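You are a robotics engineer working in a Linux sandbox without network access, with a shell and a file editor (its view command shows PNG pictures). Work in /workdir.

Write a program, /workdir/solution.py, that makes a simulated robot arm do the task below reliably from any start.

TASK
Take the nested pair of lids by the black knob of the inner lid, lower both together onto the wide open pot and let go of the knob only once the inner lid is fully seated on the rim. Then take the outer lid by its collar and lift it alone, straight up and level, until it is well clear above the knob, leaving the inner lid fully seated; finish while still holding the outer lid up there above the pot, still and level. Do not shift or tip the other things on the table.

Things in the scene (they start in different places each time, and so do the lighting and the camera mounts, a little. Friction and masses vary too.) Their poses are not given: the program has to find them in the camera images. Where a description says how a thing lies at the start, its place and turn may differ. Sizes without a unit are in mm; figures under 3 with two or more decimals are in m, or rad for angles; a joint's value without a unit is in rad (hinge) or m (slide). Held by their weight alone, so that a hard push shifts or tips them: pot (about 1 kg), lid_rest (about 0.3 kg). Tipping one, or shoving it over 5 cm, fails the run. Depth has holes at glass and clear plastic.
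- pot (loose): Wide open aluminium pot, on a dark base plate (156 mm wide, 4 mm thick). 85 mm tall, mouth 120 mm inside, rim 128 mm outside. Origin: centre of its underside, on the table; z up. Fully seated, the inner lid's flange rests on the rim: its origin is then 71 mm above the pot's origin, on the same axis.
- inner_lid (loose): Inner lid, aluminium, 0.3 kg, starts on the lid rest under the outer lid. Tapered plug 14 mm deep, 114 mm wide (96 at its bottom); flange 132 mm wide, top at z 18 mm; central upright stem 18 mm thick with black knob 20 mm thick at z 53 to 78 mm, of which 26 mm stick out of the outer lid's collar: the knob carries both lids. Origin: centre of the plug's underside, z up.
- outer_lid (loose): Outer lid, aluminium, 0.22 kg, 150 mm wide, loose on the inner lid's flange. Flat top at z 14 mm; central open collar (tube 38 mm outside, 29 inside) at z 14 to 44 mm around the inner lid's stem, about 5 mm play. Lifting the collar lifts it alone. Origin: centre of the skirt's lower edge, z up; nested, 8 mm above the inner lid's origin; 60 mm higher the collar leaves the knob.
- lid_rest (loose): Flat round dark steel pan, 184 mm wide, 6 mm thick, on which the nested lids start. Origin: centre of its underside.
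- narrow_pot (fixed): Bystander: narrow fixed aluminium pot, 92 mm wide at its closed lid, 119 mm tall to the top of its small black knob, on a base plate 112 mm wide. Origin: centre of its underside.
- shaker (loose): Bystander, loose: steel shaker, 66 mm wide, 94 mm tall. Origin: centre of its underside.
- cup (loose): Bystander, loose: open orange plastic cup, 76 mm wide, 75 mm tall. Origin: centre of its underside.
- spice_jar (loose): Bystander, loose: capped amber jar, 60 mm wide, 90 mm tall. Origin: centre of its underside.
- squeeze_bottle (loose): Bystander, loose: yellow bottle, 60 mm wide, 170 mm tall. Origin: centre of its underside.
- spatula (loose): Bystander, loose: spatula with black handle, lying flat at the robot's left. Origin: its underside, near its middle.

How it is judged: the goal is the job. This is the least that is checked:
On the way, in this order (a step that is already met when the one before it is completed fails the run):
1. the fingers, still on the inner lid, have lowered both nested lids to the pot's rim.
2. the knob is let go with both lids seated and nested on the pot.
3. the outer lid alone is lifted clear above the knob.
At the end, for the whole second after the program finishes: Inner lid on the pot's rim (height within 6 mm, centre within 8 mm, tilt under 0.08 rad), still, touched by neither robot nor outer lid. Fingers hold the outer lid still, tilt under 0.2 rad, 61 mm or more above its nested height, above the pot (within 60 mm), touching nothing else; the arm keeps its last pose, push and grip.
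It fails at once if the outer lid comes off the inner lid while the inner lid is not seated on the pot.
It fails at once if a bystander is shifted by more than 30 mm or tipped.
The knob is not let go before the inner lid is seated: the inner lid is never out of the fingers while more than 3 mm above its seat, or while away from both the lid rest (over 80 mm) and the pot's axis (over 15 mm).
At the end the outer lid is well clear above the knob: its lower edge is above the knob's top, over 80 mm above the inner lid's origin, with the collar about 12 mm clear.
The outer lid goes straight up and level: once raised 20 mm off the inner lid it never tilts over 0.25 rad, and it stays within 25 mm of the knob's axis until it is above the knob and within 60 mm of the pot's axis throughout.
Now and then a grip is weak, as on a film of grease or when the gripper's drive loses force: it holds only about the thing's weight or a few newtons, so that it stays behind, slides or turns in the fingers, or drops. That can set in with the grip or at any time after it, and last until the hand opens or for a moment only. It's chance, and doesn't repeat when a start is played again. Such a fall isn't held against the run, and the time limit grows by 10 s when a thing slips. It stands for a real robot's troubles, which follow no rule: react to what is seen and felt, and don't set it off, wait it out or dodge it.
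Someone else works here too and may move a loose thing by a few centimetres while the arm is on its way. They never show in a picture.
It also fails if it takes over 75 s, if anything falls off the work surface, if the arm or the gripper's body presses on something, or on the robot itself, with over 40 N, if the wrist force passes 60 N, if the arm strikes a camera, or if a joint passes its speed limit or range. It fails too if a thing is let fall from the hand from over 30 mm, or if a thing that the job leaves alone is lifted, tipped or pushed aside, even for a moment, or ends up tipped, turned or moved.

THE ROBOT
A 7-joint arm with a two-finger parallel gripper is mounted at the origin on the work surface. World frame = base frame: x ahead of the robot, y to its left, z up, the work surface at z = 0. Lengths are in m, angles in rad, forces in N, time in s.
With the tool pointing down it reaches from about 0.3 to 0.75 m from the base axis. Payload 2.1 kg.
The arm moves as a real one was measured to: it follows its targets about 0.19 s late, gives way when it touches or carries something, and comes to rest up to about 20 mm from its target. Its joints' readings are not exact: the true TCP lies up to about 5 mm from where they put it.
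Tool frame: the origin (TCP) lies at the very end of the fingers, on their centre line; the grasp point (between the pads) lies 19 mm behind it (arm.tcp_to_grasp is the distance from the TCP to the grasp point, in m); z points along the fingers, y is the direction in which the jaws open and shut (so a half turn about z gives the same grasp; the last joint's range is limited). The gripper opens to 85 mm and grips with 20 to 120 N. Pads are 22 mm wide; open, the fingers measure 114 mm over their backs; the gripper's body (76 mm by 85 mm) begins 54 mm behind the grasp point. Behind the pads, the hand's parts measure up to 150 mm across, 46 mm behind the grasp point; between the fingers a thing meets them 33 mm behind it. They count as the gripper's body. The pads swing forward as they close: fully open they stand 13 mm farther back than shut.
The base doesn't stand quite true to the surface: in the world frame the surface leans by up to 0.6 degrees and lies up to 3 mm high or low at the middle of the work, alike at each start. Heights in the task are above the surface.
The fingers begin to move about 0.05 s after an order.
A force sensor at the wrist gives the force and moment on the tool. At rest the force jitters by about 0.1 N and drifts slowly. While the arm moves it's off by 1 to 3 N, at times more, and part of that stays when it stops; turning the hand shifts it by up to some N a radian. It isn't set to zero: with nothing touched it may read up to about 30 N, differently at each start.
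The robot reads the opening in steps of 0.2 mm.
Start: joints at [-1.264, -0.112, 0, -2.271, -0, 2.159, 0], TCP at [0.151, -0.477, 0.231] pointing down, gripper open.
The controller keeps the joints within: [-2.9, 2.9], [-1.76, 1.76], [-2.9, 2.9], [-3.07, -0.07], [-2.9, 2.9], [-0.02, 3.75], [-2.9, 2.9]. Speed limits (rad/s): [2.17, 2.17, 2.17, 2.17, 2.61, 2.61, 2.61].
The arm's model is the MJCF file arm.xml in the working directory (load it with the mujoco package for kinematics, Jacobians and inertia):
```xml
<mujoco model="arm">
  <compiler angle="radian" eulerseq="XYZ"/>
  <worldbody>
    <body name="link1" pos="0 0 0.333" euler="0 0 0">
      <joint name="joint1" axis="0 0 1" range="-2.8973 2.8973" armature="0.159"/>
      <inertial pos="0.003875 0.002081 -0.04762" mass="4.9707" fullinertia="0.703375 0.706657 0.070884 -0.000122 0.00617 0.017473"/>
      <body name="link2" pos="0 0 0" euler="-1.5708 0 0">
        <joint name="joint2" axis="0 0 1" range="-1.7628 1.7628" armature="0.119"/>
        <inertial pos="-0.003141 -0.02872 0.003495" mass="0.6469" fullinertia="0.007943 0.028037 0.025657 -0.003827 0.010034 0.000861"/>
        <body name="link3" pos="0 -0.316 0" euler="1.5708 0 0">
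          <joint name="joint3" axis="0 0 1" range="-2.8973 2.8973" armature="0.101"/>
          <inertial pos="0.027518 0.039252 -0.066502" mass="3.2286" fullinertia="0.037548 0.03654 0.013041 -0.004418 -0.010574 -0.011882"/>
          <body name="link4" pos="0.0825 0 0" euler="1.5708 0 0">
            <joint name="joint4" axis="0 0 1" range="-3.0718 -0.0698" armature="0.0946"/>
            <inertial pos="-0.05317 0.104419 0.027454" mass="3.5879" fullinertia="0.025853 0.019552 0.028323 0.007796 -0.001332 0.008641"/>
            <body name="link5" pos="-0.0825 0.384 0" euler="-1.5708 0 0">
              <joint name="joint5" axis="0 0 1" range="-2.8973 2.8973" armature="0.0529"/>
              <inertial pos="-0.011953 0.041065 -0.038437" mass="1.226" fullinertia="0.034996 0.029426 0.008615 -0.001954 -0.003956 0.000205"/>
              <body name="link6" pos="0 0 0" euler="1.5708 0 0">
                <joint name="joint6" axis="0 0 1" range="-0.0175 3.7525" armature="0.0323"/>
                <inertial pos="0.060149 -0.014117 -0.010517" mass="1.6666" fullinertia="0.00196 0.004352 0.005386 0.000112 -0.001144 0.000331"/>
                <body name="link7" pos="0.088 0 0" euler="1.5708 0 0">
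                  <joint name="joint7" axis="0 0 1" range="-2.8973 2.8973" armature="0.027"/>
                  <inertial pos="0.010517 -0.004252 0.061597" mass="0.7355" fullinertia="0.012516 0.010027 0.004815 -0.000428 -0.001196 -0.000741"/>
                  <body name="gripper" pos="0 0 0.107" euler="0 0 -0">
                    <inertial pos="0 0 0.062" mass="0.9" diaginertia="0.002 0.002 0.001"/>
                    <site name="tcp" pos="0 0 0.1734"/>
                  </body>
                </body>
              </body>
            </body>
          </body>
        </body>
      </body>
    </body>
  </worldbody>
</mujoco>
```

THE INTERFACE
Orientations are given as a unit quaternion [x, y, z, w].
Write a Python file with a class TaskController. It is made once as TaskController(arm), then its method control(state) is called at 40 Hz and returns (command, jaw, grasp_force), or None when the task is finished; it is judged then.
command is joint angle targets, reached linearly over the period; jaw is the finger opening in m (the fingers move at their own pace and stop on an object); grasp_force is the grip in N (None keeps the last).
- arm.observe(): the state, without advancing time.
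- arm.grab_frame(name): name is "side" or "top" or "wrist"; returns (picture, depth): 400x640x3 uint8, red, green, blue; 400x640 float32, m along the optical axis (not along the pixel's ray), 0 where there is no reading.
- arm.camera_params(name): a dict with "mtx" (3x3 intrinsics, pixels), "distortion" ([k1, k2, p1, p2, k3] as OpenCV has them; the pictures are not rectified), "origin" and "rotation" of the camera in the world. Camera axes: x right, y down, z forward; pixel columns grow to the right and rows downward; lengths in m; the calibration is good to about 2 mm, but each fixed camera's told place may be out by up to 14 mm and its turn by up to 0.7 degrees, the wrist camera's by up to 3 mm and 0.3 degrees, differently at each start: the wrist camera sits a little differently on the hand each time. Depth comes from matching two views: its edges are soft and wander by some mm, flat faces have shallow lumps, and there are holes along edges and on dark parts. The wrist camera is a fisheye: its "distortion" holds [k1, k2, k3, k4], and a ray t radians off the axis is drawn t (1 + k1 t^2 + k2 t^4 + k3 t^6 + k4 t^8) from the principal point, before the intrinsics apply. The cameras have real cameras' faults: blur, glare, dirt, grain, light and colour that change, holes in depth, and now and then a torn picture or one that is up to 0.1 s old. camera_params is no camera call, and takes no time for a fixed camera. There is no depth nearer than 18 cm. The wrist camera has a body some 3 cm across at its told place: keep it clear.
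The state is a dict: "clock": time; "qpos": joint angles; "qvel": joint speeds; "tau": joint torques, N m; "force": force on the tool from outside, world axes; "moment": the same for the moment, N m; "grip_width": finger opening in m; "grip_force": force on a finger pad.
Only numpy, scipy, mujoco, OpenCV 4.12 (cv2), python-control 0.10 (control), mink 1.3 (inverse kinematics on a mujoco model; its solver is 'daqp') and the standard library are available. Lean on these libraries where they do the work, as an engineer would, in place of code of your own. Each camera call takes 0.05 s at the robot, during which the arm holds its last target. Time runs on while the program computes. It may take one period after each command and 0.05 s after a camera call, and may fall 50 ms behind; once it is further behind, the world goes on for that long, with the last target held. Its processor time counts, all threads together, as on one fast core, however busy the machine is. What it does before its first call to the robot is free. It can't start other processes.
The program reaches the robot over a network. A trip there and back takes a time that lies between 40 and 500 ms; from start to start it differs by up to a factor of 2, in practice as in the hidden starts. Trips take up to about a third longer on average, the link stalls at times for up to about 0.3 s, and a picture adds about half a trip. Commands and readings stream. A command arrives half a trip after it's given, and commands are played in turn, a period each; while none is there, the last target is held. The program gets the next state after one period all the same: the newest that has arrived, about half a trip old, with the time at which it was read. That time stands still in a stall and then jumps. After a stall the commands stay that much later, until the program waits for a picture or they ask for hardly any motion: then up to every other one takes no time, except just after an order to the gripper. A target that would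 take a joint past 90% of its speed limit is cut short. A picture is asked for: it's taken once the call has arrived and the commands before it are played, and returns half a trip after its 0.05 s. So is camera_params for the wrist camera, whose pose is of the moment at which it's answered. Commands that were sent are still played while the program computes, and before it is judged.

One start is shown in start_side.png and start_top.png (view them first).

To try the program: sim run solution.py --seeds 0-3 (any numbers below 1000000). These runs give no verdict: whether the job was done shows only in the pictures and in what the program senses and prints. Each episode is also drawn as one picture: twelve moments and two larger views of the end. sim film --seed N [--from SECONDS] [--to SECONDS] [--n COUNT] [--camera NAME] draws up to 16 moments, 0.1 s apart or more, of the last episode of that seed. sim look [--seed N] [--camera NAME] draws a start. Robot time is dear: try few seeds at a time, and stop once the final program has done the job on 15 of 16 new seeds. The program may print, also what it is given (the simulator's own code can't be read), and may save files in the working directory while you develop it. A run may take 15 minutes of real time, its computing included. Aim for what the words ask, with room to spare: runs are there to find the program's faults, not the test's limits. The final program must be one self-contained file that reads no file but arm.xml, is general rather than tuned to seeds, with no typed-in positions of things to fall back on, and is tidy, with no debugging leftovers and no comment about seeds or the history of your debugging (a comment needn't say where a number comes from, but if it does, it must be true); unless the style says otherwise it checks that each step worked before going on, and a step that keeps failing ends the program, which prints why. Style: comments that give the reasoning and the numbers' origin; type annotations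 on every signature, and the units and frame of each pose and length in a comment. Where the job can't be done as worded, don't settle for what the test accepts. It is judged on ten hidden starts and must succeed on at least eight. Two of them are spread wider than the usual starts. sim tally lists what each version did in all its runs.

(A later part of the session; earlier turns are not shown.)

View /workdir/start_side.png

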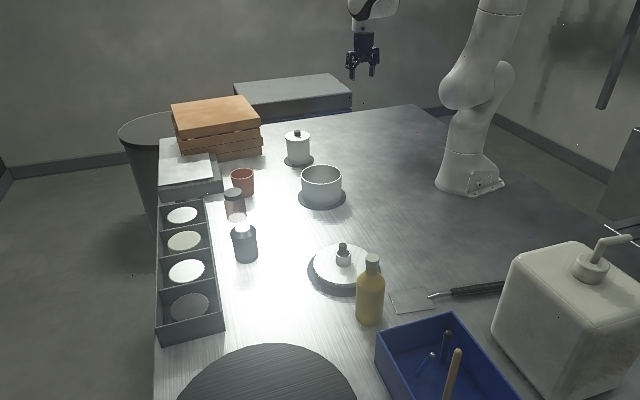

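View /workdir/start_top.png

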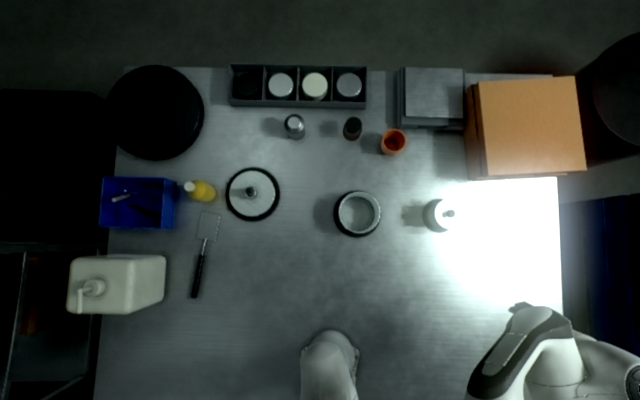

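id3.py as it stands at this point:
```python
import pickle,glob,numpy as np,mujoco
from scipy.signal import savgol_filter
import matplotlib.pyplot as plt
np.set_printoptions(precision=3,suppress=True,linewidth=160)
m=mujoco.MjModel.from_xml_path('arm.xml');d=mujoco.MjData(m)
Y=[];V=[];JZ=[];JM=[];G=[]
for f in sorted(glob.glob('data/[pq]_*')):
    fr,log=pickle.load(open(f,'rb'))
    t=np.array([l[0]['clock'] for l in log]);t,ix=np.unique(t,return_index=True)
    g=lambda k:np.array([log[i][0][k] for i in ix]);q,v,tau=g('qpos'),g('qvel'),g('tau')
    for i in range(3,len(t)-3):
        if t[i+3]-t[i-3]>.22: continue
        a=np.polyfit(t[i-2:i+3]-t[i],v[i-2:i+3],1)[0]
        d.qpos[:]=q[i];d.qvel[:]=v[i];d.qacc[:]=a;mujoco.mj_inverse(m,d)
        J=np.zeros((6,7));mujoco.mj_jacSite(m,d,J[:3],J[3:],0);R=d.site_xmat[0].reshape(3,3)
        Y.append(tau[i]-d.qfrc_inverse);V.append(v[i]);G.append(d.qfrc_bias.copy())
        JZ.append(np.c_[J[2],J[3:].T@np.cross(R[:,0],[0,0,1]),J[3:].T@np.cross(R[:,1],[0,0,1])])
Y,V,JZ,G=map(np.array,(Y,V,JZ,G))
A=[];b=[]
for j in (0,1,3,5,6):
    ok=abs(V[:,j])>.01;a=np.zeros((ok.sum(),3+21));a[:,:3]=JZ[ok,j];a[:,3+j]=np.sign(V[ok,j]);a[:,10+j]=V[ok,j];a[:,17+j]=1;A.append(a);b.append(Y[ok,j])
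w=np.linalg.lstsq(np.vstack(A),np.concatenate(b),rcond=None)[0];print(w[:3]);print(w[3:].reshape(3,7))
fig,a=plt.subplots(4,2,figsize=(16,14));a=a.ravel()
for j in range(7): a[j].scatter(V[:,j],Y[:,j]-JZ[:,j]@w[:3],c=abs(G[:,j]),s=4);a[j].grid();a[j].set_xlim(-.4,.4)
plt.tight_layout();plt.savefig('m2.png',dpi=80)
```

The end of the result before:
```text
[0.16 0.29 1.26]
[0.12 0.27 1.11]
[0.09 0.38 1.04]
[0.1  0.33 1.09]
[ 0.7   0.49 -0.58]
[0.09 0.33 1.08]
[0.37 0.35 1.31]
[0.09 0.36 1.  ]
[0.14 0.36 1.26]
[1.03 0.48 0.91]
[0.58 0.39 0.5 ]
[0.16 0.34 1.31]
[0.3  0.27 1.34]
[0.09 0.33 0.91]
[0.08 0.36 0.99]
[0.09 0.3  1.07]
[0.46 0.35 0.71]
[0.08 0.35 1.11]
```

```bash
cd /workdir; cat > solution.py <<'E'
"""Seat a nested pair of lids on the open pot, then lift the outer lid off alone.

The top camera gives the rough layout. The wrist camera measures the lids and the pot from
close by, and the held lid in the hand, so that most calibration errors cancel. Every grip is
checked by the finger opening, the weight on the wrist and a picture, and is redone if it slips.

Lengths are in m, angles in rad, forces in N, times in s. Positions and directions are in the
world (base) frame unless a comment names another frame.
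"""
from collections import deque
from dataclasses import dataclass
from typing import Any, Callable, Generator, Optional

import cv2
import mink
import mujoco
import numpy as np
from scipy.optimize import least_squares
from scipy.spatial.transform import Rotation

Array = np.ndarray
Steps = Generator[None, None, Any]  # a piece of the job; yields once per control period

DT = 0.025  # control period
UP = np.array([0.0, 0.0, 1.0])

# Sizes from the task. Heights on the lids are along their axis from the outer lid's flat top
# (22 mm above the inner lid's origin), because that disc is what the camera measures.
LID_RADIUS = 0.075
KNOB_RADIUS = 0.010
KNOB_TOP = 0.056
KNOB_WIDTH = 0.020
COLLAR_WIDTH = 0.038
PLUG_BOTTOM = -0.022
RIM_RADIUS = 0.062  # middle of the pot's wall
RIM_HEIGHT = 0.085  # above the table
SEATED_TOP = 0.008  # flat top above the pot's rim when seated: 71 + 22 - 85 mm
PAIR_WEIGHT = 5.1  # 0.52 kg
OUTER_WEIGHT = 2.2  # 0.22 kg

# TCP heights above the flat top.
KNOB_GRIP = 0.035  # fingertips 5 mm above the collar, 21 mm of knob between the pads
COLLAR_GRIP = 0.011  # knob 45 mm deep in the hand, which has room for 52 mm
HOVER = 0.090  # 34 mm above the knob, with the whole lid in the depth camera's range

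SURVEY_HEIGHT = 0.24  # TCP height for travel with an empty hand; the bottle is 170 mm tall
STAND_OFF = 0.075  # held this far beside the pot, the lids leave over half its rim in view
FINAL_LIFT = 0.098  # the job needs 72 mm; this leaves the skirt 28 mm above the knob
HAND_TURN = 2.1  # tool x from the outward radial; puts the stand-off on the robot's free side
OPEN = 0.085
GRIP_FORCE = 70.0  # over ten times the load, and not so much as to throw a lid aside
ATTEMPTS = 4


class Failure(Exception):
    """The job cannot go on."""


class Retry(Exception):
    """A step did not work, but may if it is started again."""


def unit(vector: Array) -> Array:
    return vector / np.linalg.norm(vector)


def angle_between(a: Array, b: Array) -> float:
    return float(np.arctan2(np.linalg.norm(np.cross(a, b)), a @ b))


def swing(source: Array, target: Array) -> Array:
    """Matrix of the smallest rotation that takes one unit vector to another."""
    return Rotation.align_vectors(target, source)[0].as_matrix()


def azimuth(point: Array) -> float:
    return float(np.arctan2(point[1], point[0]))


def circle(normal: Array, count: int) -> Array:
    """Unit vectors evenly spread about a normal."""
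    angles = np.linspace(0.0, 2 * np.pi, count, endpoint=False)
    return np.c_[np.cos(angles), np.sin(angles), np.zeros(count)] @ swing(UP, normal).T


# ---------------------------------------------------------------------------------- the arm


@dataclass
class Pose:
    """A pose of the hand. The yaw is kept unwrapped, so that it says which way joint 7 turns."""

    position: Array  # TCP, m, world
    yaw: float  # heading of tool x, rad, world
    up: Array  # unit vector opposite to the fingers, world

    def rotation(self) -> Array:
        """Tool axes in the world."""
        c, s = np.cos(self.yaw), np.sin(self.yaw)
        return swing(UP, self.up) @ np.array([[c, s, 0.0], [s, -c, 0.0], [0.0, 0.0, -1.0]])

    def at(self, position: Array) -> "Pose":
        return Pose(position, self.yaw, self.up)


class Servo:
    """Turns hand poses into joint targets that the soft, sticky arm really reaches.

    Logged torques show a joint spring plus a Cartesian spring at the flange, with Coulomb
    friction. The torque that the motion needs is therefore fed forward through that stiffness,
    and a slow integrator takes up the rest.
    """

    # Springs and dampers (SI units) that reproduce the logged joint torques.
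    JOINT_STIFFNESS = np.diag([40.0, 30.0, 50.0, 25.0, 35.0, 25.0, 10.0])
    FLANGE_STIFFNESS = np.diag([400.0] * 3 + [15.0] * 3)
    JOINT_DAMPING = np.diag([4.0, 6.0, 5.0, 5.0, 3.0, 2.0, 1.0])
    FLANGE_DAMPING = np.diag([37.0] * 3 + [2.0] * 3)
    # Fitted to the same logs (N m; N); joints 3 and 5 hardly moved, so theirs are lower bounds.
    # The friction is a little under the fit, since too much would make the joints hunt.
    FRICTION = np.array([0.65, 0.98, 0.55, 0.78, 0.5, 0.59, 0.34])
    BIAS = np.array([0.25, 0.45, 0.0, -0.55, 0.0, 0.1, 0.0])
    UNMODELLED_WEIGHT = 4.6
    # True angle less the reading, from a bundle adjustment of wrist pictures over five starts.
    READING_OFFSET = np.array([0.0, -0.0025, -0.0013, 0.0006, 0.0207, -0.0103, 0.0137])
    BANDWIDTH = 18.0  # rad/s, of the filter that makes the reference smooth enough to feed forward
    INTEGRAL_GAIN = 1.0  # 1/s, low for a loop with about 0.4 s of delay

    def __init__(self) -> None:
        self.model = mujoco.MjModel.from_xml_path("arm.xml")
        self.data = mujoco.MjData(self.model)
        self.ik = mink.Configuration(self.model)
        self.hand_task = mink.FrameTask("tcp", "site", position_cost=1.0, orientation_cost=0.3)
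        # Keeping joint 3 at zero uses up the redundancy and keeps the elbow upright.
        self.elbow_task = mink.PostureTask(self.model, cost=[0, 0, 0.05, 0, 0, 0, 0])
        self.elbow_task.set_target(np.zeros(7))
        self.limits = [mink.ConfigurationLimit(self.model)]
        self.angles = np.zeros(7)  # smoothed reference
        self.speeds = np.zeros(7)
        self.history: deque[Array] = deque(maxlen=36)  # 0.9 s, more than the longest delay
        self.direction = np.zeros(7)  # -1..1, the way each joint's friction is pushed against
        self.integral = np.zeros(7)  # N m
        self.load = 0.0  # weight in the hand
        self.touching = False  # in contact, an error is no reason to push harder

    def start(self, reading: Array) -> None:
        self.angles = reading + self.READING_OFFSET
        self.ik.update(self.angles)
        self.history.extend([self.angles] * self.history.maxlen)

    def tcp(self, reading: Array) -> tuple[Array, Array]:
        """TCP position (m) and tool axes in the world for the given joint readings."""
        self.data.qpos[:] = reading + self.READING_OFFSET
        mujoco.mj_kinematics(self.model, self.data)
        return self.data.site_xpos[0].copy(), self.data.site_xmat[0].reshape(3, 3).copy()

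    def command(self, goal: Pose, reading: Array) -> Array:
        """Joint targets for this period."""
        self.hand_task.set_target(mink.SE3.from_rotation_and_translation(
            mink.SO3.from_matrix(goal.rotation()), goal.position))
        for _ in range(2):
            self.ik.integrate_inplace(mink.solve_ik(
                self.ik, [self.hand_task, self.elbow_task], DT, "daqp", damping=1e-6,
                limits=self.limits), DT)
        # Critically damped filter, stepped implicitly so that it cannot ring.
        w = self.BANDWIDTH
        accel = (w * w * (self.ik.q - self.angles - DT * self.speeds)
                 - 2 * w * self.speeds) / (1 + w * DT) ** 2
        self.speeds = self.speeds + accel * DT
        self.angles = self.angles + self.speeds * DT
        self.history.append(self.angles)

        # The link's delay varies, so compare the reading with the nearest recent reference.
        errors = np.array(self.history)[:-4] - (reading + self.READING_OFFSET)
        error = errors[np.argmin((errors ** 2).sum(axis=1))]

        self.data.qpos[:] = self.angles
        mujoco.mj_forward(self.model, self.data)
        flange, tip, inertial = np.zeros((6, 7)), np.zeros((3, 7)), np.zeros(7)
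        mujoco.mj_jacBody(self.model, self.data, flange[:3], flange[3:],
                          self.model.body("gripper").id)
        mujoco.mj_jacSite(self.model, self.data, tip, None, 0)
        mujoco.mj_mulM(self.model, self.data, inertial, accel)
        stiffness = self.JOINT_STIFFNESS + flange.T @ self.FLANGE_STIFFNESS @ flange
        damping = self.JOINT_DAMPING + flange.T @ self.FLANGE_DAMPING @ flange

        # Push against friction the way each joint has to go over the next 0.4 s.
        wanted = 0.4 * self.speeds + (0.0 if self.touching else error)
        step = np.clip(wanted / 0.002, -0.4, 0.4) * (np.abs(wanted) > 0.0004)
        self.direction = np.clip(self.direction + step, -1.0, 1.0)
        slow = np.abs(self.angles - self.history[12]).max() < 0.1
        if slow and not self.touching:
            excess = error - np.clip(error, -0.0004, 0.0004)
            self.integral = np.clip(
                self.integral + self.INTEGRAL_GAIN * DT * stiffness @ excess, -1.5, 1.5)
        torque = (inertial + damping @ self.speeds + self.FRICTION * self.direction + self.BIAS
                  + tip[2] * (self.UNMODELLED_WEIGHT + self.load) + self.integral)
        return self.angles + np.linalg.solve(stiffness, torque) - self.READING_OFFSET


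# ------------------------------------------------------------------------------- perception


@dataclass
class Disc:
    """The outer lid's flat top, or the pot's rim."""

    centre: Array  # m, world unless said otherwise
    normal: Array  # unit vector out of the upper side, same frame

    def above(self, height: float) -> Array:
        return self.centre + height * self.normal


class Lens:
    """A camera's intrinsics, with the viewing rays of every second pixel."""

    def __init__(self, params: dict, fisheye: bool) -> None:
        self.matrix, self.distortion = params["mtx"], params["distortion"]
        pixels = np.stack(np.meshgrid(np.arange(0.0, 640, 2), np.arange(0.0, 400, 2)), -1)
        undistort = cv2.fisheye.undistortPoints if fisheye else cv2.undistortPoints
        flat = undistort(pixels.reshape(-1, 1, 2), self.matrix, self.distortion).reshape(-1, 2)
        self.rays = np.c_[flat, np.ones(len(flat))]  # camera frame, unit depth
        self.usable = np.linalg.norm(flat, axis=1) < 2.0  # depth is poor at the fisheye's rim


class View:
    """One picture with its depth points (m, world) and the table's plane as seen in it."""

    def __init__(self, lens: Lens, picture: Array, depth: Array, origin: Array,
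                 rotation: Array) -> None:
        self.lens, self.origin, self.rotation = lens, origin, rotation
        # The median removes hot pixels; the logarithm makes edges count alike in light and shade.
        grey = cv2.medianBlur(picture, 3).astype(np.float32).mean(axis=2)
        self.shade = cv2.GaussianBlur(np.log(grey + 15.0), (0, 0), 0.7)
        depth = depth[::2, ::2].ravel()
        valid = lens.usable & (depth > 0)
        self.points = (lens.rays[valid] * depth[valid, None]) @ rotation.T + origin
        self.table = self._fit_table()
        self.heights = self.points[:, 2] - self.table_z(self.points)

    def _fit_table(self) -> Array:
        """Coefficients of z = a x + b y + c, fitted to the bare surface within the arm's reach."""
        reach = np.linalg.norm(self.points[:, :2], axis=1)
        points = self.points[(reach < 0.8) & (np.abs(self.points[:, 2]) < 0.04)][::3]
        if len(points) < 200:
            raise Retry("the table is not in the depth picture")
        rows = np.c_[points[:, :2], np.ones(len(points))]
        plane = np.array([0.0, 0.0, np.median(points[:, 2])])
        for band in (0.015, 0.008, 0.005, 0.003):
            near = np.abs(points[:, 2] - rows @ plane) < band
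            plane = np.linalg.lstsq(rows[near], points[near, 2], rcond=None)[0]
        return plane

    def table_z(self, points: Array) -> Array:
        return points[..., :2] @ self.table[:2] + self.table[2]

    def table_normal(self) -> Array:
        return unit(np.r_[-self.table[:2], 1.0])

    def pixels(self, points: Array) -> Array:
        """Wrist camera pixels (column, row) of world points."""
        local = (points - self.origin) @ self.rotation
        flat = (local[..., :2] / local[..., 2:]).reshape(-1, 1, 2)
        pixels = cv2.fisheye.distortPoints(flat, self.lens.matrix, self.lens.distortion)
        return pixels.reshape(*points.shape[:-1], 2).astype(np.float32)

    def shade_at(self, points: Array) -> Array:
        """Log brightness in the wrist picture at a two-dimensional array of world points."""
        return cv2.remap(self.shade, self.pixels(points), None, cv2.INTER_LINEAR,
                         borderMode=cv2.BORDER_REPLICATE)

    def unhidden(self, points: Array) -> Array:
        """Which world points lie in the wrist picture above the fingertips (row 250)."""
        columns, rows = self.pixels(points).T
        return (rows > 3) & (rows < 250) & (columns > 3) & (columns < 636)


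class HeightMap:
    """The highest point over each cell of a square of the table, for finding round things."""

    CELL = 0.004

    def __init__(self, view: View, middle: Array, half_width: float) -> None:
        count = int(2 * half_width / self.CELL)
        self.corner = middle[:2] - half_width
        cells = np.floor((view.points[:, :2] - self.corner) / self.CELL).astype(int)
        keep = ((cells >= 0) & (cells < count)).all(axis=1)
        keep &= (view.heights > -0.02) & (view.heights < 0.2)  # neither floor nor robot
        self.top = np.full((count, count), -1.0, np.float32)  # m above the table; -1 is unseen
        np.maximum.at(self.top, tuple(cells[keep].T), view.heights[keep])
        self.xy = self.corner + (np.stack(np.indices(self.top.shape), -1) + 0.5) * self.CELL

    def share(self, low: float, high: float, inner: float, outer: float) -> Array:
        """Per cell, the share of the seen ring about it whose height lies between low and high."""
        reach = int(outer / self.CELL)
        radii = np.hypot(*np.mgrid[-reach:reach + 1, -reach:reach + 1]) * self.CELL
        ring = ((radii >= inner) & (radii <= outer)).astype(np.float32)
        ring /= ring.sum()
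        hit, seen = (cv2.filter2D(mask.astype(np.float32), -1, ring, borderType=cv2.BORDER_CONSTANT)
                     for mask in ((self.top > low) & (self.top < high), self.top > -1))
        return hit / np.maximum(seen, 0.4)  # a ring that is mostly unseen is poor evidence

    def best(self, score: Array) -> tuple[float, Array]:
        """Score and xy of the best cell within the arm's reach."""
        reach = np.linalg.norm(self.xy, axis=-1)
        score = np.where((reach > 0.25) & (reach < 0.8), score, -1.0)
        cell = np.unravel_index(np.argmax(score), score.shape)
        return float(score[cell]), self.xy[cell]

    def find_lids(self, levels: Array, band: float) -> tuple[float, Array, float]:
        """Score, xy and height of a 150 mm plateau with a post in the middle."""
        found = []
        for level in levels:
            plateau = self.share(level - band, level + band, 0.026, 0.068)
            beyond = self.share(level - band, level + band, 0.082, 0.098)
            post = self.share(level + 0.012, level + 0.075, 0.0, 0.018)
            found.append((*self.best(plateau - beyond + 0.5 * post), float(level)))
        return max(found, key=lambda entry: entry[0])

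    def find_pot(self) -> tuple[float, Array]:
        """Score and xy of a hollow ring; from afar the thin wall reads lower than it is."""
        wall = self.share(0.03, 0.1, 0.054, 0.068)
        return self.best(wall - self.share(0.03, 0.2, 0.0, 0.044)
                         - 0.5 * self.share(0.03, 0.1, 0.08, 0.092))

    def tall_points(self) -> Array:
        """x, y and height of the cells with more than a flat thing on them."""
        tall = self.top > 0.045
        return np.c_[self.xy[tall], self.top[tall]]


def fit_lid(view: View, guess: Disc) -> Disc:
    """Refine the outer lid's pose, known to about 10 mm, from its outline and its depth points.

    The outline alone is enough when the lid is in the hand and too near for depth.
    """
    disc, radius = guess, LID_RADIUS
    for span in (0.012, 0.005, 0.0025):
        spokes = circle(disc.normal, 120)
        spokes = spokes[view.unhidden(disc.centre + LID_RADIUS * spokes)]
        if len(spokes) < 40:
            raise Retry("too little of the lid is in view")
        radii = LID_RADIUS + np.arange(-span, span, 0.00025)
        shade = view.shade_at(disc.centre + spokes[:, None] * radii[:, None])
        # The lid is mostly brighter than what lies behind it, but not in front of glare.
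        drop = shade[:, :-4] - shade[:, 4:]
        edges = radii[2:-2][np.maximum(drop, -0.5 * drop).argmax(axis=1)]
        rays = disc.centre + spokes * edges[:, None] - view.origin

        offsets = view.points - disc.centre
        distance = np.linalg.norm(offsets, axis=1)
        face = view.points[(distance > 0.03) & (distance < 0.065)
                           & (np.abs(offsets @ disc.normal) < span)]
        face = face[::max(1, len(face) // 150)] if len(face) > 100 else face[:0]

        def residuals(x: Array) -> Array:
            centre, normal = x[:3], unit(np.r_[x[3:5], 1.0])
            hits = view.origin + rays * ((centre - view.origin) @ normal / (rays @ normal))[:, None]
            # Weak priors hold the tilt and the radius where depth does not settle them.
            return np.r_[np.linalg.norm(hits - centre, axis=1) - x[5],
                         0.5 * (face - centre) @ normal,
                         0.01 * (normal - guess.normal), np.full(8, x[5] - LID_RADIUS + 0.0005)]

        fit = least_squares(residuals, np.r_[disc.centre, disc.normal[:2] / disc.normal[2], radius],
                            loss="cauchy", f_scale=span / 5, x_scale=[1, 1, 1, 20, 20, 1],
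                            max_nfev=25)
        disc, radius = Disc(fit.x[:3], unit(np.r_[fit.x[3:5], 1.0])), fit.x[5]
    # Noise alone puts about 0.3 of the edges this near the circle.
    if np.mean(np.abs(fit.fun[:len(rays)]) < 0.0006) < 0.55 or abs(radius - LID_RADIUS) > 0.002:
        raise Retry("the lid's outline does not fit")
    return disc


def locate_lids(view: View, near: Array, reach: float) -> Disc:
    """Find the outer lid in a wrist view within reach of a point, wherever it has come to lie."""
    heights = HeightMap(view, near, reach + 0.1)
    score, xy, level = heights.find_lids(np.arange(0.024, 0.125, 0.01), 0.012)
    if score < 0.45:
        raise Retry("the lids are not in view")
    # Grow a plane from the plateau, so that a lid that lies tilted is followed too.
    disc = Disc(np.r_[xy, view.table_z(xy) + level], UP)
    for band in (0.012, 0.008, 0.005, 0.004, 0.003, 0.003):
        offsets = view.points - disc.centre
        face = view.points[(np.linalg.norm(offsets, axis=1) < LID_RADIUS + 0.01)
                           & (np.abs(offsets @ disc.normal) < band)]
        if len(face) < 100:
            raise Retry("the lid's top has too little depth")
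        middle = face.mean(axis=0)
        axes = np.linalg.svd(face - middle, full_matrices=False)[2]
        flat, _ = cv2.minEnclosingCircle(((face - middle) @ axes[:2].T).astype(np.float32))
        disc = Disc(middle + np.array(flat) @ axes[:2], axes[2] * np.sign(axes[2, 2]))
    return fit_lid(view, disc)


def locate_knob(view: View, lid: Disc) -> Array:
    """Where the knob's axis meets the lid's top; it may be off centre by the collar's play.

    Seen obliquely, the dark knob's far edge and sides stand out against the bright lid.
    """
    sight = lid.centre - view.origin
    side = unit(np.cross(lid.normal, sight))
    away = np.cross(side, lid.normal)
    spokes = circle(lid.normal, 36)
    spokes = spokes[spokes @ away > 0]
    outward = np.r_[spokes, [side] * 4, [-side] * 4]
    heights = KNOB_TOP - np.r_[np.zeros(len(spokes)), np.tile([0.003, 0.006, 0.009, 0.012], 2)]
    outline = lid.centre + heights[:, None] * lid.normal + KNOB_RADIUS * outward
    grid = np.mgrid[-12:13, -12:13].reshape(2, -1).T * 0.0005
    shifts = grid[np.linalg.norm(grid, axis=1) < 0.006] @ np.array([away, side])
    points = outline + shifts[:, None]
    contrast = view.shade_at(points + 0.001 * outward) - view.shade_at(points - 0.001 * outward)
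    score = np.tanh(contrast / 0.5).mean(axis=1)
    if score.max() < 0.2:
        raise Retry("the knob does not show in the collar")
    return lid.centre + shifts[np.argmax(score)]


def locate_pot(view: View, near: Array, reach: float) -> Disc:
    """Find the pot's rim in a wrist view within reach of a point; the lids may hide part of it."""
    rim = view.points[(np.abs(view.heights - RIM_HEIGHT + 0.004) < 0.009)
                      & (np.linalg.norm(view.points[:, :2] - near[:2], axis=1) < reach + 0.07), :2]
    if len(rim) < 30:
        raise Retry("the pot is not in view")
    # Vote for the centre: points on the wall count for it, points in the mouth against it.
    count = int(reach / 0.003)
    centres = near[:2] + np.mgrid[-count:count + 1, -count:count + 1].reshape(2, -1).T * 0.003
    distance = np.linalg.norm(rim[::max(1, len(rim) // 250)] - centres[:, None], axis=2)
    votes = (np.abs(distance - RIM_RADIUS) < 0.004).sum(axis=1) - (distance < 0.05).sum(axis=1)
    xy = centres[np.argmax(votes)]

    def fit_circle(points: Array, start: Array, scale: float) -> Any:
        return least_squares(lambda c: np.linalg.norm(points - c, axis=1) - RIM_RADIUS, start,
                             loss="cauchy", f_scale=scale, x_scale=0.001)

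    rim = rim[np.abs(np.linalg.norm(rim - xy, axis=1) - RIM_RADIUS) < 0.006]
    normal = view.table_normal()
    spokes = circle(normal, 72)
    spokes = spokes[np.unique(((rim - xy) @ spokes[:, :2].T).argmax(axis=1))]
    if len(spokes) < 24:
        raise Retry("too little of the pot's rim is in view")
    xy = fit_circle(rim, xy, 0.002).x
    centre = np.r_[xy, view.table_z(xy) + RIM_HEIGHT]

    # Depth edges wander by some mm. The rim also shows as a bright line, which is sharper.
    radii = RIM_RADIUS + np.arange(-0.009, 0.009, 0.00025)
    shade = view.shade_at(centre + spokes[:, None] * radii[:, None])
    ridge = 2 * shade[:, 14:-14] - shade[:, :-28] - shade[:, 28:]
    line = centre + spokes * radii[14:-14][ridge.argmax(axis=1), None]
    fit = fit_circle(line[:, :2], xy, 0.0007)
    if np.mean(np.abs(fit.fun) < 0.001) > 0.55:
        centre[:2] = fit.x
    return Disc(centre, normal)


def plan_carry(start: Array, end: Array, tall: Array) -> tuple[Array, float]:
    """Bend (m, world) of the path between two points, and the height the plug must keep.

    The path bows toward the robot until it passes over nothing, so that lids that slip fall on
    bare table. Whatever it still passes is cleared by 35 mm, as thin tops read low from afar.
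    """
    u = np.linspace(0.0, 1.0, 21)[:, None]
    inward = -unit(np.r_[(start + end)[:2], 0.0])
    options = []
    for depth in np.arange(0.0, 0.25, 0.03):
        path = (start + u * (end - start) + 4 * u * (1 - u) * depth * inward)[:, :2]
        if depth > 0 and np.linalg.norm(path, axis=1).min() < 0.33:  # the arm's inner reach
            break
        gaps = np.linalg.norm(path[:, None] - tall[:, :2], axis=2) - LID_RADIUS
        crowding = np.clip(0.05 - gaps.min(axis=1, initial=1.0), 0.0, None).sum()
        # 50 mm covers the top camera's error and a bystander that has been moved since.
        tallest = tall[gaps.min(axis=0) < 0.05, 2].max(initial=RIM_HEIGHT)
        options.append((crowding + 0.5 * depth, depth * inward, float(tallest) + 0.035))
    return min(options, key=lambda option: option[0])[1:]


# ---------------------------------------------------------------------------------- the job


class TaskController:
    """Runs the job as a generator that is advanced once per control period."""

    def __init__(self, arm: Any) -> None:
        self.arm = arm
        self.servo = Servo()
        self.states: deque[dict] = deque(maxlen=8)
        self.goal = Pose(np.zeros(3), 0.0, UP)
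        self.command = np.zeros(7)
        self.frozen = False  # repeat the last joint targets
        self.jaw = OPEN
        self.held_width: Optional[float] = None  # of the thing that should be in the fingers
        self.lens: Optional[Lens] = None  # of the wrist camera
        self.mount = (np.zeros(3), np.eye(3))  # wrist camera's place (m) and axes, tool frame
        self.turn = 0.0  # hand's yaw less the azimuth of the place where it works
        self.lids_at = np.zeros(3)  # best knowledge so far, m, world
        self.pot_at = np.zeros(3)
        self.tall = np.zeros((0, 3))  # x, y, height of the bystanders' cells
        self.pair_weight = PAIR_WEIGHT
        self.steps = self.job()

    def control(self, state: dict) -> Optional[tuple[Array, float, float]]:
        self.states.append(state)
        try:
            next(self.steps)
        except StopIteration:
            return None
        except Failure as reason:
            self.say(f"giving up: {reason}")
            return None
        if not self.frozen:
            self.command = self.servo.command(self.goal, state["qpos"])
        return self.command, self.jaw, GRIP_FORCE

    def say(self, text: str) -> None:
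        print(f"{self.states[-1]['clock']:5.1f} s  {text}")

    # ---- sensing

    def hand(self) -> tuple[Array, Array]:
        """Measured TCP position (m) and tool axes in the world."""
        return self.servo.tcp(self.states[-1]["qpos"])

    def lifting_force(self) -> float:
        """Upward force on the hand, with the sensor's offset: only differences mean anything."""
        return float(np.mean([state["force"][2] for state in list(self.states)[-4:]]))

    def look(self, measure: Callable[[View], Any]) -> Any:
        """Measure something in a wrist picture, taking another if that one is spoilt."""
        for tries_left in (2, 1, 0):
            picture, depth = self.arm.grab_frame("wrist")
            position, rotation = self.servo.tcp(self.arm.observe()["qpos"])
            try:
                return measure(View(self.lens, picture, depth, position + rotation @ self.mount[0],
                                    rotation @ self.mount[1]))
            except Retry:
                if not tries_left:
                    raise

    def to_tool(self, disc: Disc) -> Disc:
        position, rotation = self.hand()
        return Disc((disc.centre - position) @ rotation, disc.normal @ rotation)

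    def to_world(self, disc: Disc) -> Disc:
        position, rotation = self.hand()
        return Disc(position + rotation @ disc.centre, rotation @ disc.normal)

    def look_in_hand(self, expected: Disc) -> Disc:
        """Pose of the held lid in the tool frame, given the last known one."""
        return self.to_tool(self.look(lambda view: fit_lid(view, self.to_world(expected))))

    # ---- moving

    def tick(self) -> Steps:
        """Let one period pass; fingers that close further have lost what they held."""
        yield
        if self.held_width and self.states[-1]["grip_width"] < self.held_width - 0.006:
            self.held_width = None
            raise Retry("the lid slipped out of the fingers")

    def wait(self, seconds: float) -> Steps:
        for _ in range(round(seconds / DT)):
            yield from self.tick()

    def move(self, target: Pose, speed: float, bend: Optional[Array] = None,
             blocked: Callable[[], bool] = lambda: False) -> Steps:
        """Minimum-jerk move at the given peak speed (m/s), straight or bowed by bend (m, world)."""
        start = self.goal
        bend = np.zeros(3) if bend is None else bend
        travel = target.position - start.position
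        length = float(np.hypot(np.linalg.norm(travel), 2 * np.linalg.norm(bend)))
        swivel = target.yaw - start.yaw - azimuth(target.position) + azimuth(start.position)
        # The profile peaks at 1.875 times its mean speed; joint 7 stays at 60% of its limit.
        # The square root keeps short moves under 1.2 m/s^2.
        seconds = max(1.875 * length / speed, 1.875 * abs(swivel) / 1.6, np.sqrt(4.8 * length),
                      3.0 * angle_between(start.up, target.up), 0.3)
        for t in np.linspace(0.0, 1.0, int(seconds / DT) + 1)[1:]:
            u = t ** 3 * (10 - 15 * t + 6 * t * t)
            self.goal = Pose(start.position + u * travel + 4 * u * (1 - u) * bend,
                             start.yaw + u * (target.yaw - start.yaw),
                             unit(start.up + u * (target.up - start.up)))
            yield from self.tick()
            if blocked():
                self.goal = self.goal.at(self.hand()[0])
                raise Retry("the hand met something on its way")

    def shift(self, offset: Array, speed: float) -> Steps:
        yield from self.move(self.goal.at(self.goal.position + offset), speed)

    def settle(self, tolerance: float) -> Steps:
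        """Wait, for 2.5 s at most, until the arm is still within tolerance (m) of its goal."""
        yield from self.wait(0.3)  # the last command takes about this long to show in the readings
        for _ in range(88):
            still = max(np.abs(state["qvel"]).max() for state in list(self.states)[-4:]) < 0.015
            if still and np.linalg.norm(self.hand()[0] - self.goal.position) < tolerance:
                return
            yield from self.tick()

    def set_load(self, weight: float) -> Steps:
        """Take up or put down a weight over 0.3 s, so that the soft arm neither sags nor jumps."""
        for load in np.linspace(self.servo.load, weight, 12):
            self.servo.load = float(load)
            yield from self.tick()

    def pose_over(self, position: Array, up: Array = UP) -> Pose:
        return Pose(position, azimuth(position) + self.turn, up)

    def open_hand(self) -> Steps:
        """Open the fingers where the hand now is."""
        self.held_width, self.frozen, self.jaw, self.servo.load = None, False, OPEN, 0.0
        for _ in range(80):
            if self.states[-1]["grip_width"] > OPEN - 0.02:
                self.servo.touching = False
                return
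            yield
        raise Failure("the fingers do not open")

    def close_hand(self, width: float) -> Steps:
        """Close on a thing of the given width (m) and check that it is what was caught."""
        # Stopping 12 mm short of the collar's width keeps fingers that lose it off the knob.
        self.jaw, self.servo.touching = width - 0.012, True
        yield from self.wait(0.7)
        for _ in range(60):
            widths = [state["grip_width"] for state in self.states]
            fresh = self.states[-1]["clock"] - self.states[0]["clock"] > 0.1
            if fresh and max(widths) < OPEN - 0.01 and np.ptp(widths) < 0.0005:
                break
            yield
        caught = self.states[-1]["grip_width"]
        if abs(caught - width) > 0.004:
            raise Retry(f"the fingers closed to {caught * 1000:.0f} mm, not {width * 1000:.0f} mm")
        self.held_width = width

    # ---- the steps

    def job(self) -> Steps:
        self.survey()
        yield from self.persist("seating the lids", self.seat_lids)
        yield from self.persist("lifting the outer lid", self.lift_outer_lid)
        self.say("done: the inner lid is seated and the outer lid is held above it")

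    def persist(self, name: str, step: Callable[[bool], Steps]) -> Steps:
        """Run a step until it works, telling it whether an earlier try went wrong."""
        for attempt in range(ATTEMPTS):
            try:
                return (yield from step(attempt > 0))
            except Retry as reason:
                self.say(f"{name}: {reason}")
                if self.held_width:  # there is no place where the lid may safely be let go
                    raise Failure(f"{name} went wrong with a lid still in the hand") from reason
                if self.jaw < OPEN:
                    yield from self.open_hand()
        raise Failure(f"{name} failed {ATTEMPTS} times")

    def survey(self) -> None:
        """Learn the wrist camera's mount, and the rough layout from the top camera."""
        wrist = self.arm.camera_params("wrist")
        reading = self.arm.observe()["qpos"]
        # The told camera pose is worked out from the uncorrected joint readings.
        position, rotation = self.servo.tcp(reading - Servo.READING_OFFSET)
        self.mount = ((wrist["origin"] - position) @ rotation,
                      rotation.T @ Rotation.from_quat(wrist["rotation"]).as_matrix())
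        self.lens = Lens(wrist, fisheye=True)
        self.servo.start(reading)
        position, rotation = self.servo.tcp(reading)
        self.goal = Pose(position, azimuth(rotation[:, 0]), -rotation[:, 2])

        for name in ("top", "top", "side", "top", "side"):
            params = self.arm.camera_params(name)
            try:
                view = View(Lens(params, fisheye=False), *self.arm.grab_frame(name),
                            params["origin"], Rotation.from_quat(params["rotation"]).as_matrix())
            except Retry:
                continue
            heights = HeightMap(view, np.array([0.4, 0.0]), 0.8)
            lid_score, lids, level = heights.find_lids(np.array([0.028]), 0.012)
            pot_score, pot = heights.find_pot()
            if lid_score > 0.7 and pot_score > 0.4:
                break
        else:
            raise Failure("the fixed cameras do not show both the lids and the open pot")
        self.lids_at, self.pot_at = np.r_[lids, level], np.r_[pot, RIM_HEIGHT]
        tall = heights.tall_points()
        self.tall = tall[(np.linalg.norm(tall[:, :2] - lids, axis=1) > 0.04)
                         & (np.linalg.norm(tall[:, :2] - pot, axis=1) > 0.085)]
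        # The camera leads on the way to the pot, which is then not hidden behind the lids.
        self.turn = HAND_TURN * (1.0 if azimuth(lids) > azimuth(pot) else -1.0)
        self.say(f"lids near {lids.round(3)}, pot near {pot.round(3)}")

    def search_lids(self) -> Steps:
        """Find the lids from high above the place where they were last known to be."""
        if self.goal.position[2] < SURVEY_HEIGHT - 0.03:
            yield from self.shift(0.04 * self.goal.up, 0.2)  # slide off the knob first
            yield from self.move(self.goal.at(np.r_[self.goal.position[:2], SURVEY_HEIGHT]), 0.3)
        yield from self.move(self.pose_over(np.r_[self.lids_at[:2], SURVEY_HEIGHT]), 0.5)
        yield from self.settle(0.01)
        return self.look(lambda view: locate_lids(view, self.lids_at, 0.2))

    def hover_over(self, lid: Disc, measure: Callable[[View], tuple[Disc, Array]]) -> Steps:
        """Hover on the lid's axis, following it if it is moved; return the lid and knob axis."""
        for _ in range(3):
            tilt = angle_between(lid.normal, UP)
            if tilt > 0.7:  # the hand would come near the table and the bystanders
                raise Failure(f"the lid lies tilted by {tilt:.2f} rad, too steep to take")
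            self.lids_at = lid.centre
            yield from self.move(self.pose_over(lid.above(HOVER), lid.normal), 0.25)
            yield from self.settle(0.004)
            lid, knob = self.look(measure)
            if np.linalg.norm(lid.centre - self.lids_at) < 0.01:
                return lid, knob
        raise Retry("the lids do not stay where they were seen")

    def lid_and_knob(self, view: View) -> tuple[Disc, Array]:
        lid = locate_lids(view, self.lids_at, 0.08)
        return lid, locate_knob(view, lid)

    def grasp(self, lid: Disc, point: Array, width: float) -> Steps:
        """Bring the TCP down to a point (m, world) and grip; return the lid in the tool frame."""
        unloaded = self.lifting_force()
        yield from self.move(Pose(point, self.goal.yaw, lid.normal), 0.09,
                             blocked=lambda: self.lifting_force() > unloaded + 7.0)
        yield from self.settle(0.0012)
        seen = self.look(lambda view: fit_lid(view, lid))
        if np.linalg.norm(seen.centre - lid.centre) > 0.004:
            raise Retry("the lids moved while the hand came down")
        yield from self.close_hand(width)
        return self.to_tool(seen)

    def put_down(self, held: Disc, place: Disc) -> Steps:
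        """Lower the held lid (tool frame) to a place; return how much weight left the hand."""
        up = self.goal.up
        point = place.centre - self.goal.rotation() @ held.centre
        loaded = self.lifting_force()
        try:
            # Being borne 6 mm or more too high means standing on an edge.
            yield from self.move(self.goal.at(point), 0.035, blocked=lambda: (
                self.lifting_force() > loaded + 6.0 and (self.hand()[0] - point) @ up > 0.006))
        except Retry:
            if not self.held_width:
                raise
            return 0.0
        # Aiming 4 mm too low presses with about 2 N, enough to cover the errors in height.
        self.servo.touching = True
        yield from self.shift(-0.004 * up, 0.02)
        yield from self.set_load(0.0)
        yield from self.settle(0.02)
        return self.lifting_force() - loaded

    def let_go(self) -> Steps:
        """Stop pressing and open, so that the hand stays put when the fingers part."""
        yield from self.move(self.goal.at(self.hand()[0]), 0.02)
        yield from self.open_hand()

    def pick_up_pair(self) -> Steps:
        """Lift both lids by the knob; return the lid and the knob's axis in the tool frame."""
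        lid = yield from self.search_lids()
        lid, knob = yield from self.hover_over(lid, self.lid_and_knob)
        held = yield from self.grasp(lid, knob + KNOB_GRIP * lid.normal, KNOB_WIDTH)
        play = (knob - lid.centre) @ self.hand()[1]  # knob from the lid's centre, tool frame
        gripped = self.look_in_hand(held)
        place = self.to_world(gripped)
        unloaded = self.lifting_force()

        yield from self.set_load(self.pair_weight)
        self.servo.touching = False
        yield from self.shift(0.03 * UP, 0.07)
        yield from self.settle(0.01)
        weight = unloaded - self.lifting_force()
        held = self.look_in_hand(gripped)
        slide = held.centre[2] - gripped.centre[2]
        self.say(f"lids lifted: {weight:.1f} N, slid {slide * 1000:.1f} mm")
        if slide > 0.003 or weight < 0.6 * PAIR_WEIGHT or self.grip_is_weak():
            yield from self.put_down(held, place)
            yield from self.let_go()
            raise Retry("the grip on the knob does not hold")
        self.pair_weight = weight
        # The fingers have centred the knob, so any offset seen across them is the camera's.
        sideways = np.array([0.0, np.clip((held.centre + play)[1], -0.004, 0.004), 0.0])
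        self.mount = (self.mount[0] - sideways, self.mount[1])
        return Disc(held.centre - sideways, held.normal), play

    def grip_is_weak(self) -> bool:
        return max(state["grip_force"] for state in self.states) < 0.3 * GRIP_FORCE

    def carry_to_pot(self, held: Disc) -> Steps:
        """Bring the lids (tool frame) beside the pot; return them and the pot's rim as seen."""
        for reach in (0.08, 0.08, 0.12, 0.12):
            beside = self.pose_over(self.pot_at)
            end = self.pot_at + STAND_OFF * beside.rotation()[:, 0]
            bend, plug_height = plan_carry(self.goal.position, end, self.tall)
            end[2] = plug_height - PLUG_BOTTOM + held.centre[2]
            yield from self.move(self.goal.at(np.r_[self.goal.position[:2], end[2]]), 0.25)
            yield from self.move(beside.at(end), 0.35, bend)
            yield from self.settle(0.01)
            try:
                lid, rim = self.look(lambda view: (fit_lid(view, self.to_world(held)),
                                                   locate_pot(view, self.pot_at, reach)))
            except Retry as reason:
                self.say(f"beside the pot: {reason}")
                # A pot that was moved toward the lids is hidden under them: stand further off.
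                self.pot_at = self.pot_at + 0.03 * beside.rotation()[:, 0]
                continue
            self.pot_at = rim.centre
            return self.to_tool(lid), rim
        raise Retry("the pot cannot be found")

    def seat_lids(self, again: bool) -> Steps:
        """Take the lids to the pot and let go once they are felt and seen to be seated."""
        held, play = yield from self.pick_up_pair()
        try:
            for _ in range(ATTEMPTS):
                held, rim = yield from self.carry_to_pot(held)
                # Level the lids, should they hang askew, with the inner lid on the pot's axis.
                lean = swing(self.goal.rotation() @ held.normal, rim.normal)
                level = Pose(self.goal.position, self.goal.yaw, lean @ self.goal.up)
                seat = Disc(rim.above(SEATED_TOP) - level.rotation() @ play, rim.normal)
                over = seat.centre - level.rotation() @ held.centre
                yield from self.move(level.at(np.r_[over[:2], self.goal.position[2]]), 0.2)
                yield from self.move(level.at(over + 0.024 * rim.normal), 0.12)  # plug 10 mm up
                yield from self.settle(0.0015)
                borne = yield from self.put_down(held, seat)
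                held = self.look_in_hand(held)
                lid = self.to_world(held)
                gap, tilt = lid.centre[2] - seat.centre[2], angle_between(lid.normal, rim.normal)
                self.say(f"lids down: pot bears {borne:.1f} N, gap {gap * 1000:.1f} mm, "
                         f"tilt {tilt:.3f} rad")
                if borne > 0.7 * self.pair_weight and abs(gap) < 0.0025 and tilt < 0.05:
                    break
                yield from self.set_load(self.pair_weight)
                self.servo.touching = False
            else:
                raise Failure("the lids do not seat on the pot")
        finally:
            self.lids_at = self.to_world(held).centre  # also where to search if they fell
        yield from self.let_go()
        self.seat = lid

    def lift_outer_lid(self, again: bool) -> Steps:
        """Lift the outer lid along the knob's axis and check that it alone hangs there, still."""
        if again:
            lid = yield from self.search_lids()
        else:
            lid = self.seat
        lid, knob = yield from self.hover_over(lid, self.lid_and_knob)
        if abs(lid.centre[2] - self.pot_at[2] - SEATED_TOP) > 0.004:
            raise Failure("the lids do not lie seated on the pot")
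        held = yield from self.grasp(lid, lid.above(COLLAR_GRIP), COLLAR_WIDTH)
        gripped = self.look_in_hand(held)
        unloaded = self.lifting_force()

        # Centre the collar on the stem, so that it cannot catch under the slightly wider knob.
        place = Disc(knob, lid.normal)
        yield from self.set_load(OUTER_WEIGHT)
        self.servo.touching = False
        yield from self.move(self.goal.at(knob - self.goal.rotation() @ gripped.centre), 0.02)
        for rise, speed in ((0.02, 0.035), (FINAL_LIFT - 0.02, 0.06)):
            yield from self.shift(rise * lid.normal, speed)
            yield from self.settle(0.002)
            weight = unloaded - self.lifting_force()
            held = self.look_in_hand(gripped)
            slide = held.centre[2] - gripped.centre[2]
            self.say(f"outer lid raised: {weight:.1f} N, slid {slide * 1000:.1f} mm")
            alone = weight < 0.72 * self.pair_weight  # halfway between one lid and both
            if slide > 0.003 or not alone or self.grip_is_weak():
                break
        else:
            self.frozen = True
            yield from self.wait(0.6)
            before, held = held, self.look_in_hand(held)
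            level = angle_between(self.to_world(held).normal, UP) < 0.1
            if level and held.centre[2] - before.centre[2] < 0.001 and not self.grip_is_weak():
                return
            self.frozen = False
        yield from self.put_down(held, place)
        yield from self.let_go()
        raise Retry("the outer lid does not hang firmly and alone")
E
cat > mkdev.sh <<'E'
cp solution.py dev.py; cat devtail.py >> dev.py
E
cat > devtail.py <<'E'

import pickle,time,os
_TC=TaskController
class TaskController(_TC):
    def __init__(s,arm):
        s.frames=[];s.log=[];s.name=f'data/r_{time.time():.0f}_{os.getpid()}.pkl';s.n=0
        class A:
            observe=arm.observe;camera_params=arm.camera_params
            def grab_frame(_,n):
                a,b=arm.grab_frame(n);s.frames.append((n,a,b,arm.camera_params(n) if n!='wrist' else (s.mount,s.lens.matrix,s.lens.distortion),arm.observe()));return a,b
        super().__init__(A());print(s.name)
    def dump(s): pickle.dump((s.frames,s.log),open(s.name,'wb'))
    def say(s,t): super().say(t)
    def control(s,st):
        try: r=super().control(st)
        except Exception:
            s.dump();raise
        s.log.append((st,s.goal.position.copy(),s.servo.tcp(st['qpos'])[0],s.servo.integral.copy(),s.servo.direction.copy(),s.jaw))
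        if r is None or (st['clock']>72 and not s.n): s.dump();s.n=1
        return r
E
cat > t1.py <<'E'
import pickle,glob,time
from solution import *
np.set_printoptions(precision=4,suppress=True,linewidth=170)
sv=Servo()
for f in sorted(glob.glob('data/[pq]_*')):
    fr,log=pickle.load(open(f,'rb'));print(f)
    for n,a,b,c,st in fr[:2]:
        t=time.time();v=View(Lens(c,False),a,b,c['origin'],Rotation.from_quat(c['rotation']).as_matrix());h=HeightMap(v,np.array([.4,0]),.8)
        print(n,h.find_lids([.028],.012),h.find_pot(),len(h.tall_points()),round(time.time()-t,3))
        if n=='top':L=h.find_lids([.028],.012)[1];P=h.find_pot()[1]
    for n,a,b,c,st in fr:
        if n!='wrist':continue
        p,R=sv.tcp(st['qpos']-sv.READING_OFFSET);m=((c['origin']-p)@R,R.T@Rotation.from_quat(c['rotation']).as_matrix());p,R=sv.tcp(st['qpos'])
        v=View(Lens(c,True),a,b,p+R@m[0],R@m[1])
        if np.linalg.norm(L-v.origin[:2])<.2:
          try: t=time.time();d=locate_lids(v,L,.2);t=time.time()-t;print('  lid',d.centre,d.normal,round(t,3),end=' ');print(locate_knob(v,d)-d.centre)
          except Retry as e: print('  lid',e)
        if np.linalg.norm(P-v.origin[:2])<.2:
          try: t=time.time();d=locate_pot(v,P,.08);print('  pot',d.centre,round(time.time()-t,3))
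          except Retry as e: print('  pot',e)
E
python t1.py
```

```text
data/p_1799216876_1350.pkl
top (1.376083254814148, array([ 0.462, -0.174]), 0.028) (0.6646649241447449, array([0.514, 0.254])) 5333 0.103
side (0.5567034482955933, array([0.374, 0.59 ]), 0.028) (0.858924925327301, array([0.522, 0.226])) 4154 0.081
  lid [ 0.47   -0.197   0.0257] [-0.0039  0.0035  1.    ] 0.081 [-0.0011  0.0003 -0.    ]
  lid [ 0.4715 -0.1949  0.0257] [-0.0078  0.001   1.    ] 0.079 [ 0.0001  0.0011 -0.    ]
  pot [0.5249 0.2324 0.0832] 0.036
  pot [0.5255 0.2327 0.0832] 0.009
data/p_1799216877_1349.pkl
top (1.2781070470809937, array([0.53, 0.09]), 0.028) (0.6172839403152466, array([ 0.61, -0.15])) 5413 0.08
side (1.1665065288543701, array([0.514, 0.094]), 0.028) (0.7217786908149719, array([ 0.602, -0.15 ])) 4191 0.079
  lid [0.5185 0.0931 0.0249] [-0.0057  0.0009  1.    ] 0.08 [-0.0001 -0.0025  0.    ]
  lid [0.5188 0.0953 0.0254] [-0.0093  0.0088  0.9999] 0.078 [ 0.0009 -0.0013  0.    ]
  lid [0.5188 0.0953 0.0254] [-0.0091  0.0033  1.    ] 0.078 [ 0.0009 -0.0013  0.    ]
data/q_1799217196_3967.pkl
top (1.3084737062454224, array([ 0.458, -0.13 ]), 0.028) (0.6265885829925537, array([ 0.618, -0.27 ])) 5414 0.08
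side (0.7047288417816162, array([ 0.462, -0.118]), 0.028) (0.6579473614692688, array([ 0.618, -0.266])) 4021 0.079
  lid [ 0.4511 -0.1278  0.023 ] [-0.0055 -0.0028  1.    ] 0.08 [ 0.001  -0.0006  0.    ]
  pot [ 0.6051 -0.2731  0.0806] 0.029
  lid [ 0.448  -0.1299  0.0223] [-0.0111  0.0007  0.9999] 0.08 [0.0011 0.0009 0.    ]
  pot [ 0.601  -0.2751  0.0812] 0.023
  lid [ 0.4512 -0.1272  0.0227] [-0.0063 -0.0011  1.    ] 0.082 [0.0004 0.0004 0.    ]
  lid [ 0.4475 -0.1248  0.0229] [-0.0016 -0.0011  1.    ] 0.077 [0.0006 0.0008 0.    ]
data/q_1799217197_3968.pkl
top (1.2231580018997192, array([0.582, 0.25 ]), 0.028) (0.5864197015762329, array([ 0.582, -0.038])) 5333 0.079
side (1.4363410472869873, array([0.586, 0.266]), 0.028) (0.8118030428886414, array([ 0.582, -0.022])) 3822 0.082
  pot [ 0.5672 -0.0065  0.0816] 0.02
  pot [ 0.5681 -0.0074  0.0819] 0.044
  pot [ 0.5684 -0.006   0.0821] 0.011
  lid [0.5843 0.26   0.0244] [-0.0063  0.      1.    ] 0.079 [-0.002  -0.0029 -0.    ]
  pot [ 0.568  -0.0067  0.0813] 0.021
  lid [0.5841 0.2581 0.0247] [-0.0062 -0.0002  1.    ] 0.081 [-0.0013 -0.0016 -0.    ]
  lid [0.5841 0.258  0.0244] [-0.0104  0.004   0.9999] 0.082 [-0.0005 -0.001  -0.    ]
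  lid [0.5827 0.2586 0.0244] [-0.0064 -0.0004  1.    ] 0.077 [-0.0009 -0.0024 -0.    ]
  pot [ 0.5665 -0.0077  0.0818] 0.011
  lid [0.5827 0.2585 0.0245] [-0.0063  0.0076  1.    ] 0.077 [-0.0011 -0.0034  0.    ]
  pot [ 0.5665 -0.0078  0.082 ] 0.008
data/q_1799217197_3969.pkl
top (1.2493360042572021, array([0.578, 0.062]), 0.028) (0.6404320597648621, array([ 0.474, -0.21 ])) 5131 0.077
side (1.168546199798584, array([0.59 , 0.062]), 0.028) (0.7429009079933167, array([ 0.482, -0.214])) 3789 0.077
  pot [ 0.4815 -0.2142  0.0791] 0.01
  pot [ 0.4811 -0.2132  0.0793] 0.016
  lid [0.5839 0.0571 0.0228] [-0.0107 -0.0009  0.9999] 0.08 [-0.0008  0.0005 -0.    ]
  pot [ 0.4823 -0.2141  0.0791] 0.018
  lid [0.5847 0.0584 0.0228] [-0.0089  0.0003  1.    ] 0.078 [-0.0007 -0.0001 -0.    ]
  pot [ 0.4828 -0.213   0.0792] 0.009
  lid [0.5854 0.0598 0.0219] [-0.0079  0.0004  1.    ] 0.079 [-0.0008  0.0006 -0.    ]
  lid [0.5848 0.0595 0.0227] [-0.0089  0.0119  0.9999] 0.082 [-0.0009 -0.0004 -0.    ]
  lid [0.5851 0.0588 0.0225] [-0.0124  0.0063  0.9999] 0.078 [-0.0009  0.0007 -0.    ]
  lid [0.584  0.058  0.0225] [-0.0083 -0.0022  1.    ] 0.08 [-0.0011  0.0014 -0.    ]
  lid [0.584  0.0582 0.0227] [-0.0087  0.0025  1.    ] 0.078 [-0.0007  0.0012 -0.    ]
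```

```bash
cd /workdir; sh mkdev.sh; sim run dev.py --seeds 0-1
```

```text
seed 0: stopped at 0.00 s: the program stopped with an error, or used up its computing time (0.0 s)
  peaks (forces smoothed over 0.04 s; joint_speed as a share of its limit): {'wrist_N': 0.0, 'joint_speed': 0.0}
  printed:
    Traceback (most recent call last):
      File "/workdir/dev.py", line 890, in control
        try: r=super().control(st)
               ~~~~~~~~~~~~~~~^^^^
      File "/workdir/dev.py", line 504, in control
        next(self.steps)
        ~~~~^^^^^^^^^^^^
      File "/workdir/dev.py", line 636, in job
        self.survey()
        ~~~~~~~~~~~^^
      File "/workdir/dev.py", line 656, in survey
        wrist = self.arm.camera_params("wrist")
    TypeError: make.<locals>.<lambda>() takes 1 positional argument but 2 were given
    data/r_1799217729_8171.pkl
seed 1: stopped at 0.00 s: the program stopped with an error, or used up its computing time (0.0 s)
  peaks (forces smoothed over 0.04 s; joint_speed as a share of its limit): {'wrist_N': 0.0, 'joint_speed': 0.0}
  printed:
    Traceback (most recent call last):
      File "/workdir/dev.py", line 890, in control
        try: r=super().control(st)
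               ~~~~~~~~~~~~~~~^^^^
      File "/workdir/dev.py", line 504, in control
        next(self.steps)
        ~~~~^^^^^^^^^^^^
      File "/workdir/dev.py", line 636, in job
        self.survey()
        ~~~~~~~~~~~^^
      File "/workdir/dev.py", line 656, in survey
        wrist = self.arm.camera_params("wrist")
    TypeError: make.<locals>.<lambda>() takes 1 positional argument but 2 were given
    data/r_1799217729_8172.pkl
2 run
```

```bash
cd /workdir; rm data/r_*; sed -i 's/observe=arm.observe;camera_params=arm.camera_params/observe=staticmethod(arm.observe);camera_params=staticmethod(arm.camera_params)/' devtail.py; sh mkdev.sh; wc -l solution.py; sim run dev.py --seeds 0-1
```

```text
875 solution.py
seed 0: ran (54.66 s, 0.82 s of it while the program computed)
  peaks (forces smoothed over 0.04 s; joint_speed as a share of its limit): {'wrist_N': 7.72, 'joint_speed': 0.58}
  printed:
    data/r_1799217736_8202.pkl
      0.0 s  lids near [0.522 0.094], pot near [ 0.61  -0.154]
     10.4 s  lids lifted: 6.2 N, slid 0.2 mm
     17.3 s  lids down: pot bears 7.0 N, gap -0.1 mm, tilt 0.005 rad
     26.7 s  outer lid raised: 6.6 N, slid -0.2 mm
     30.0 s  lifting the outer lid: the outer lid does not hang firmly and alone
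     39.2 s  lifting the outer lid: the lid slipped out of the fingers
     49.0 s  outer lid raised: 0.1 N, slid 0.1 mm
     52.0 s  outer lid raised: 0.5 N, slid -0.4 mm
     52.9 s  done: the inner lid is seated and the outer lid is held above it
seed 1: ran (33.93 s, 0.48 s of it while the program computed)
  peaks (forces smoothed over 0.04 s; joint_speed as a share of its limit): {'wrist_N': 6.37, 'joint_speed': 0.63}
  printed:
    data/r_1799217736_8203.pkl
      0.0 s  lids near [ 0.462 -0.174], pot near [0.514 0.254]
     11.5 s  lids lifted: 6.4 N, slid 0.2 mm
     20.3 s  lids down: pot bears 6.2 N, gap -0.5 mm, tilt 0.004 rad
     28.3 s  outer lid raised: 2.9 N, slid -0.1 mm
     31.3 s  outer lid raised: 2.9 N, slid -0.2 mm
     32.2 s  done: the inner lid is seated and the outer lid is held above it
seed 0 drawn, picture: /workdir/pics/film_9_0.png
seed 1 drawn, picture: /workdir/pics/film_9_1.png
2 run
```

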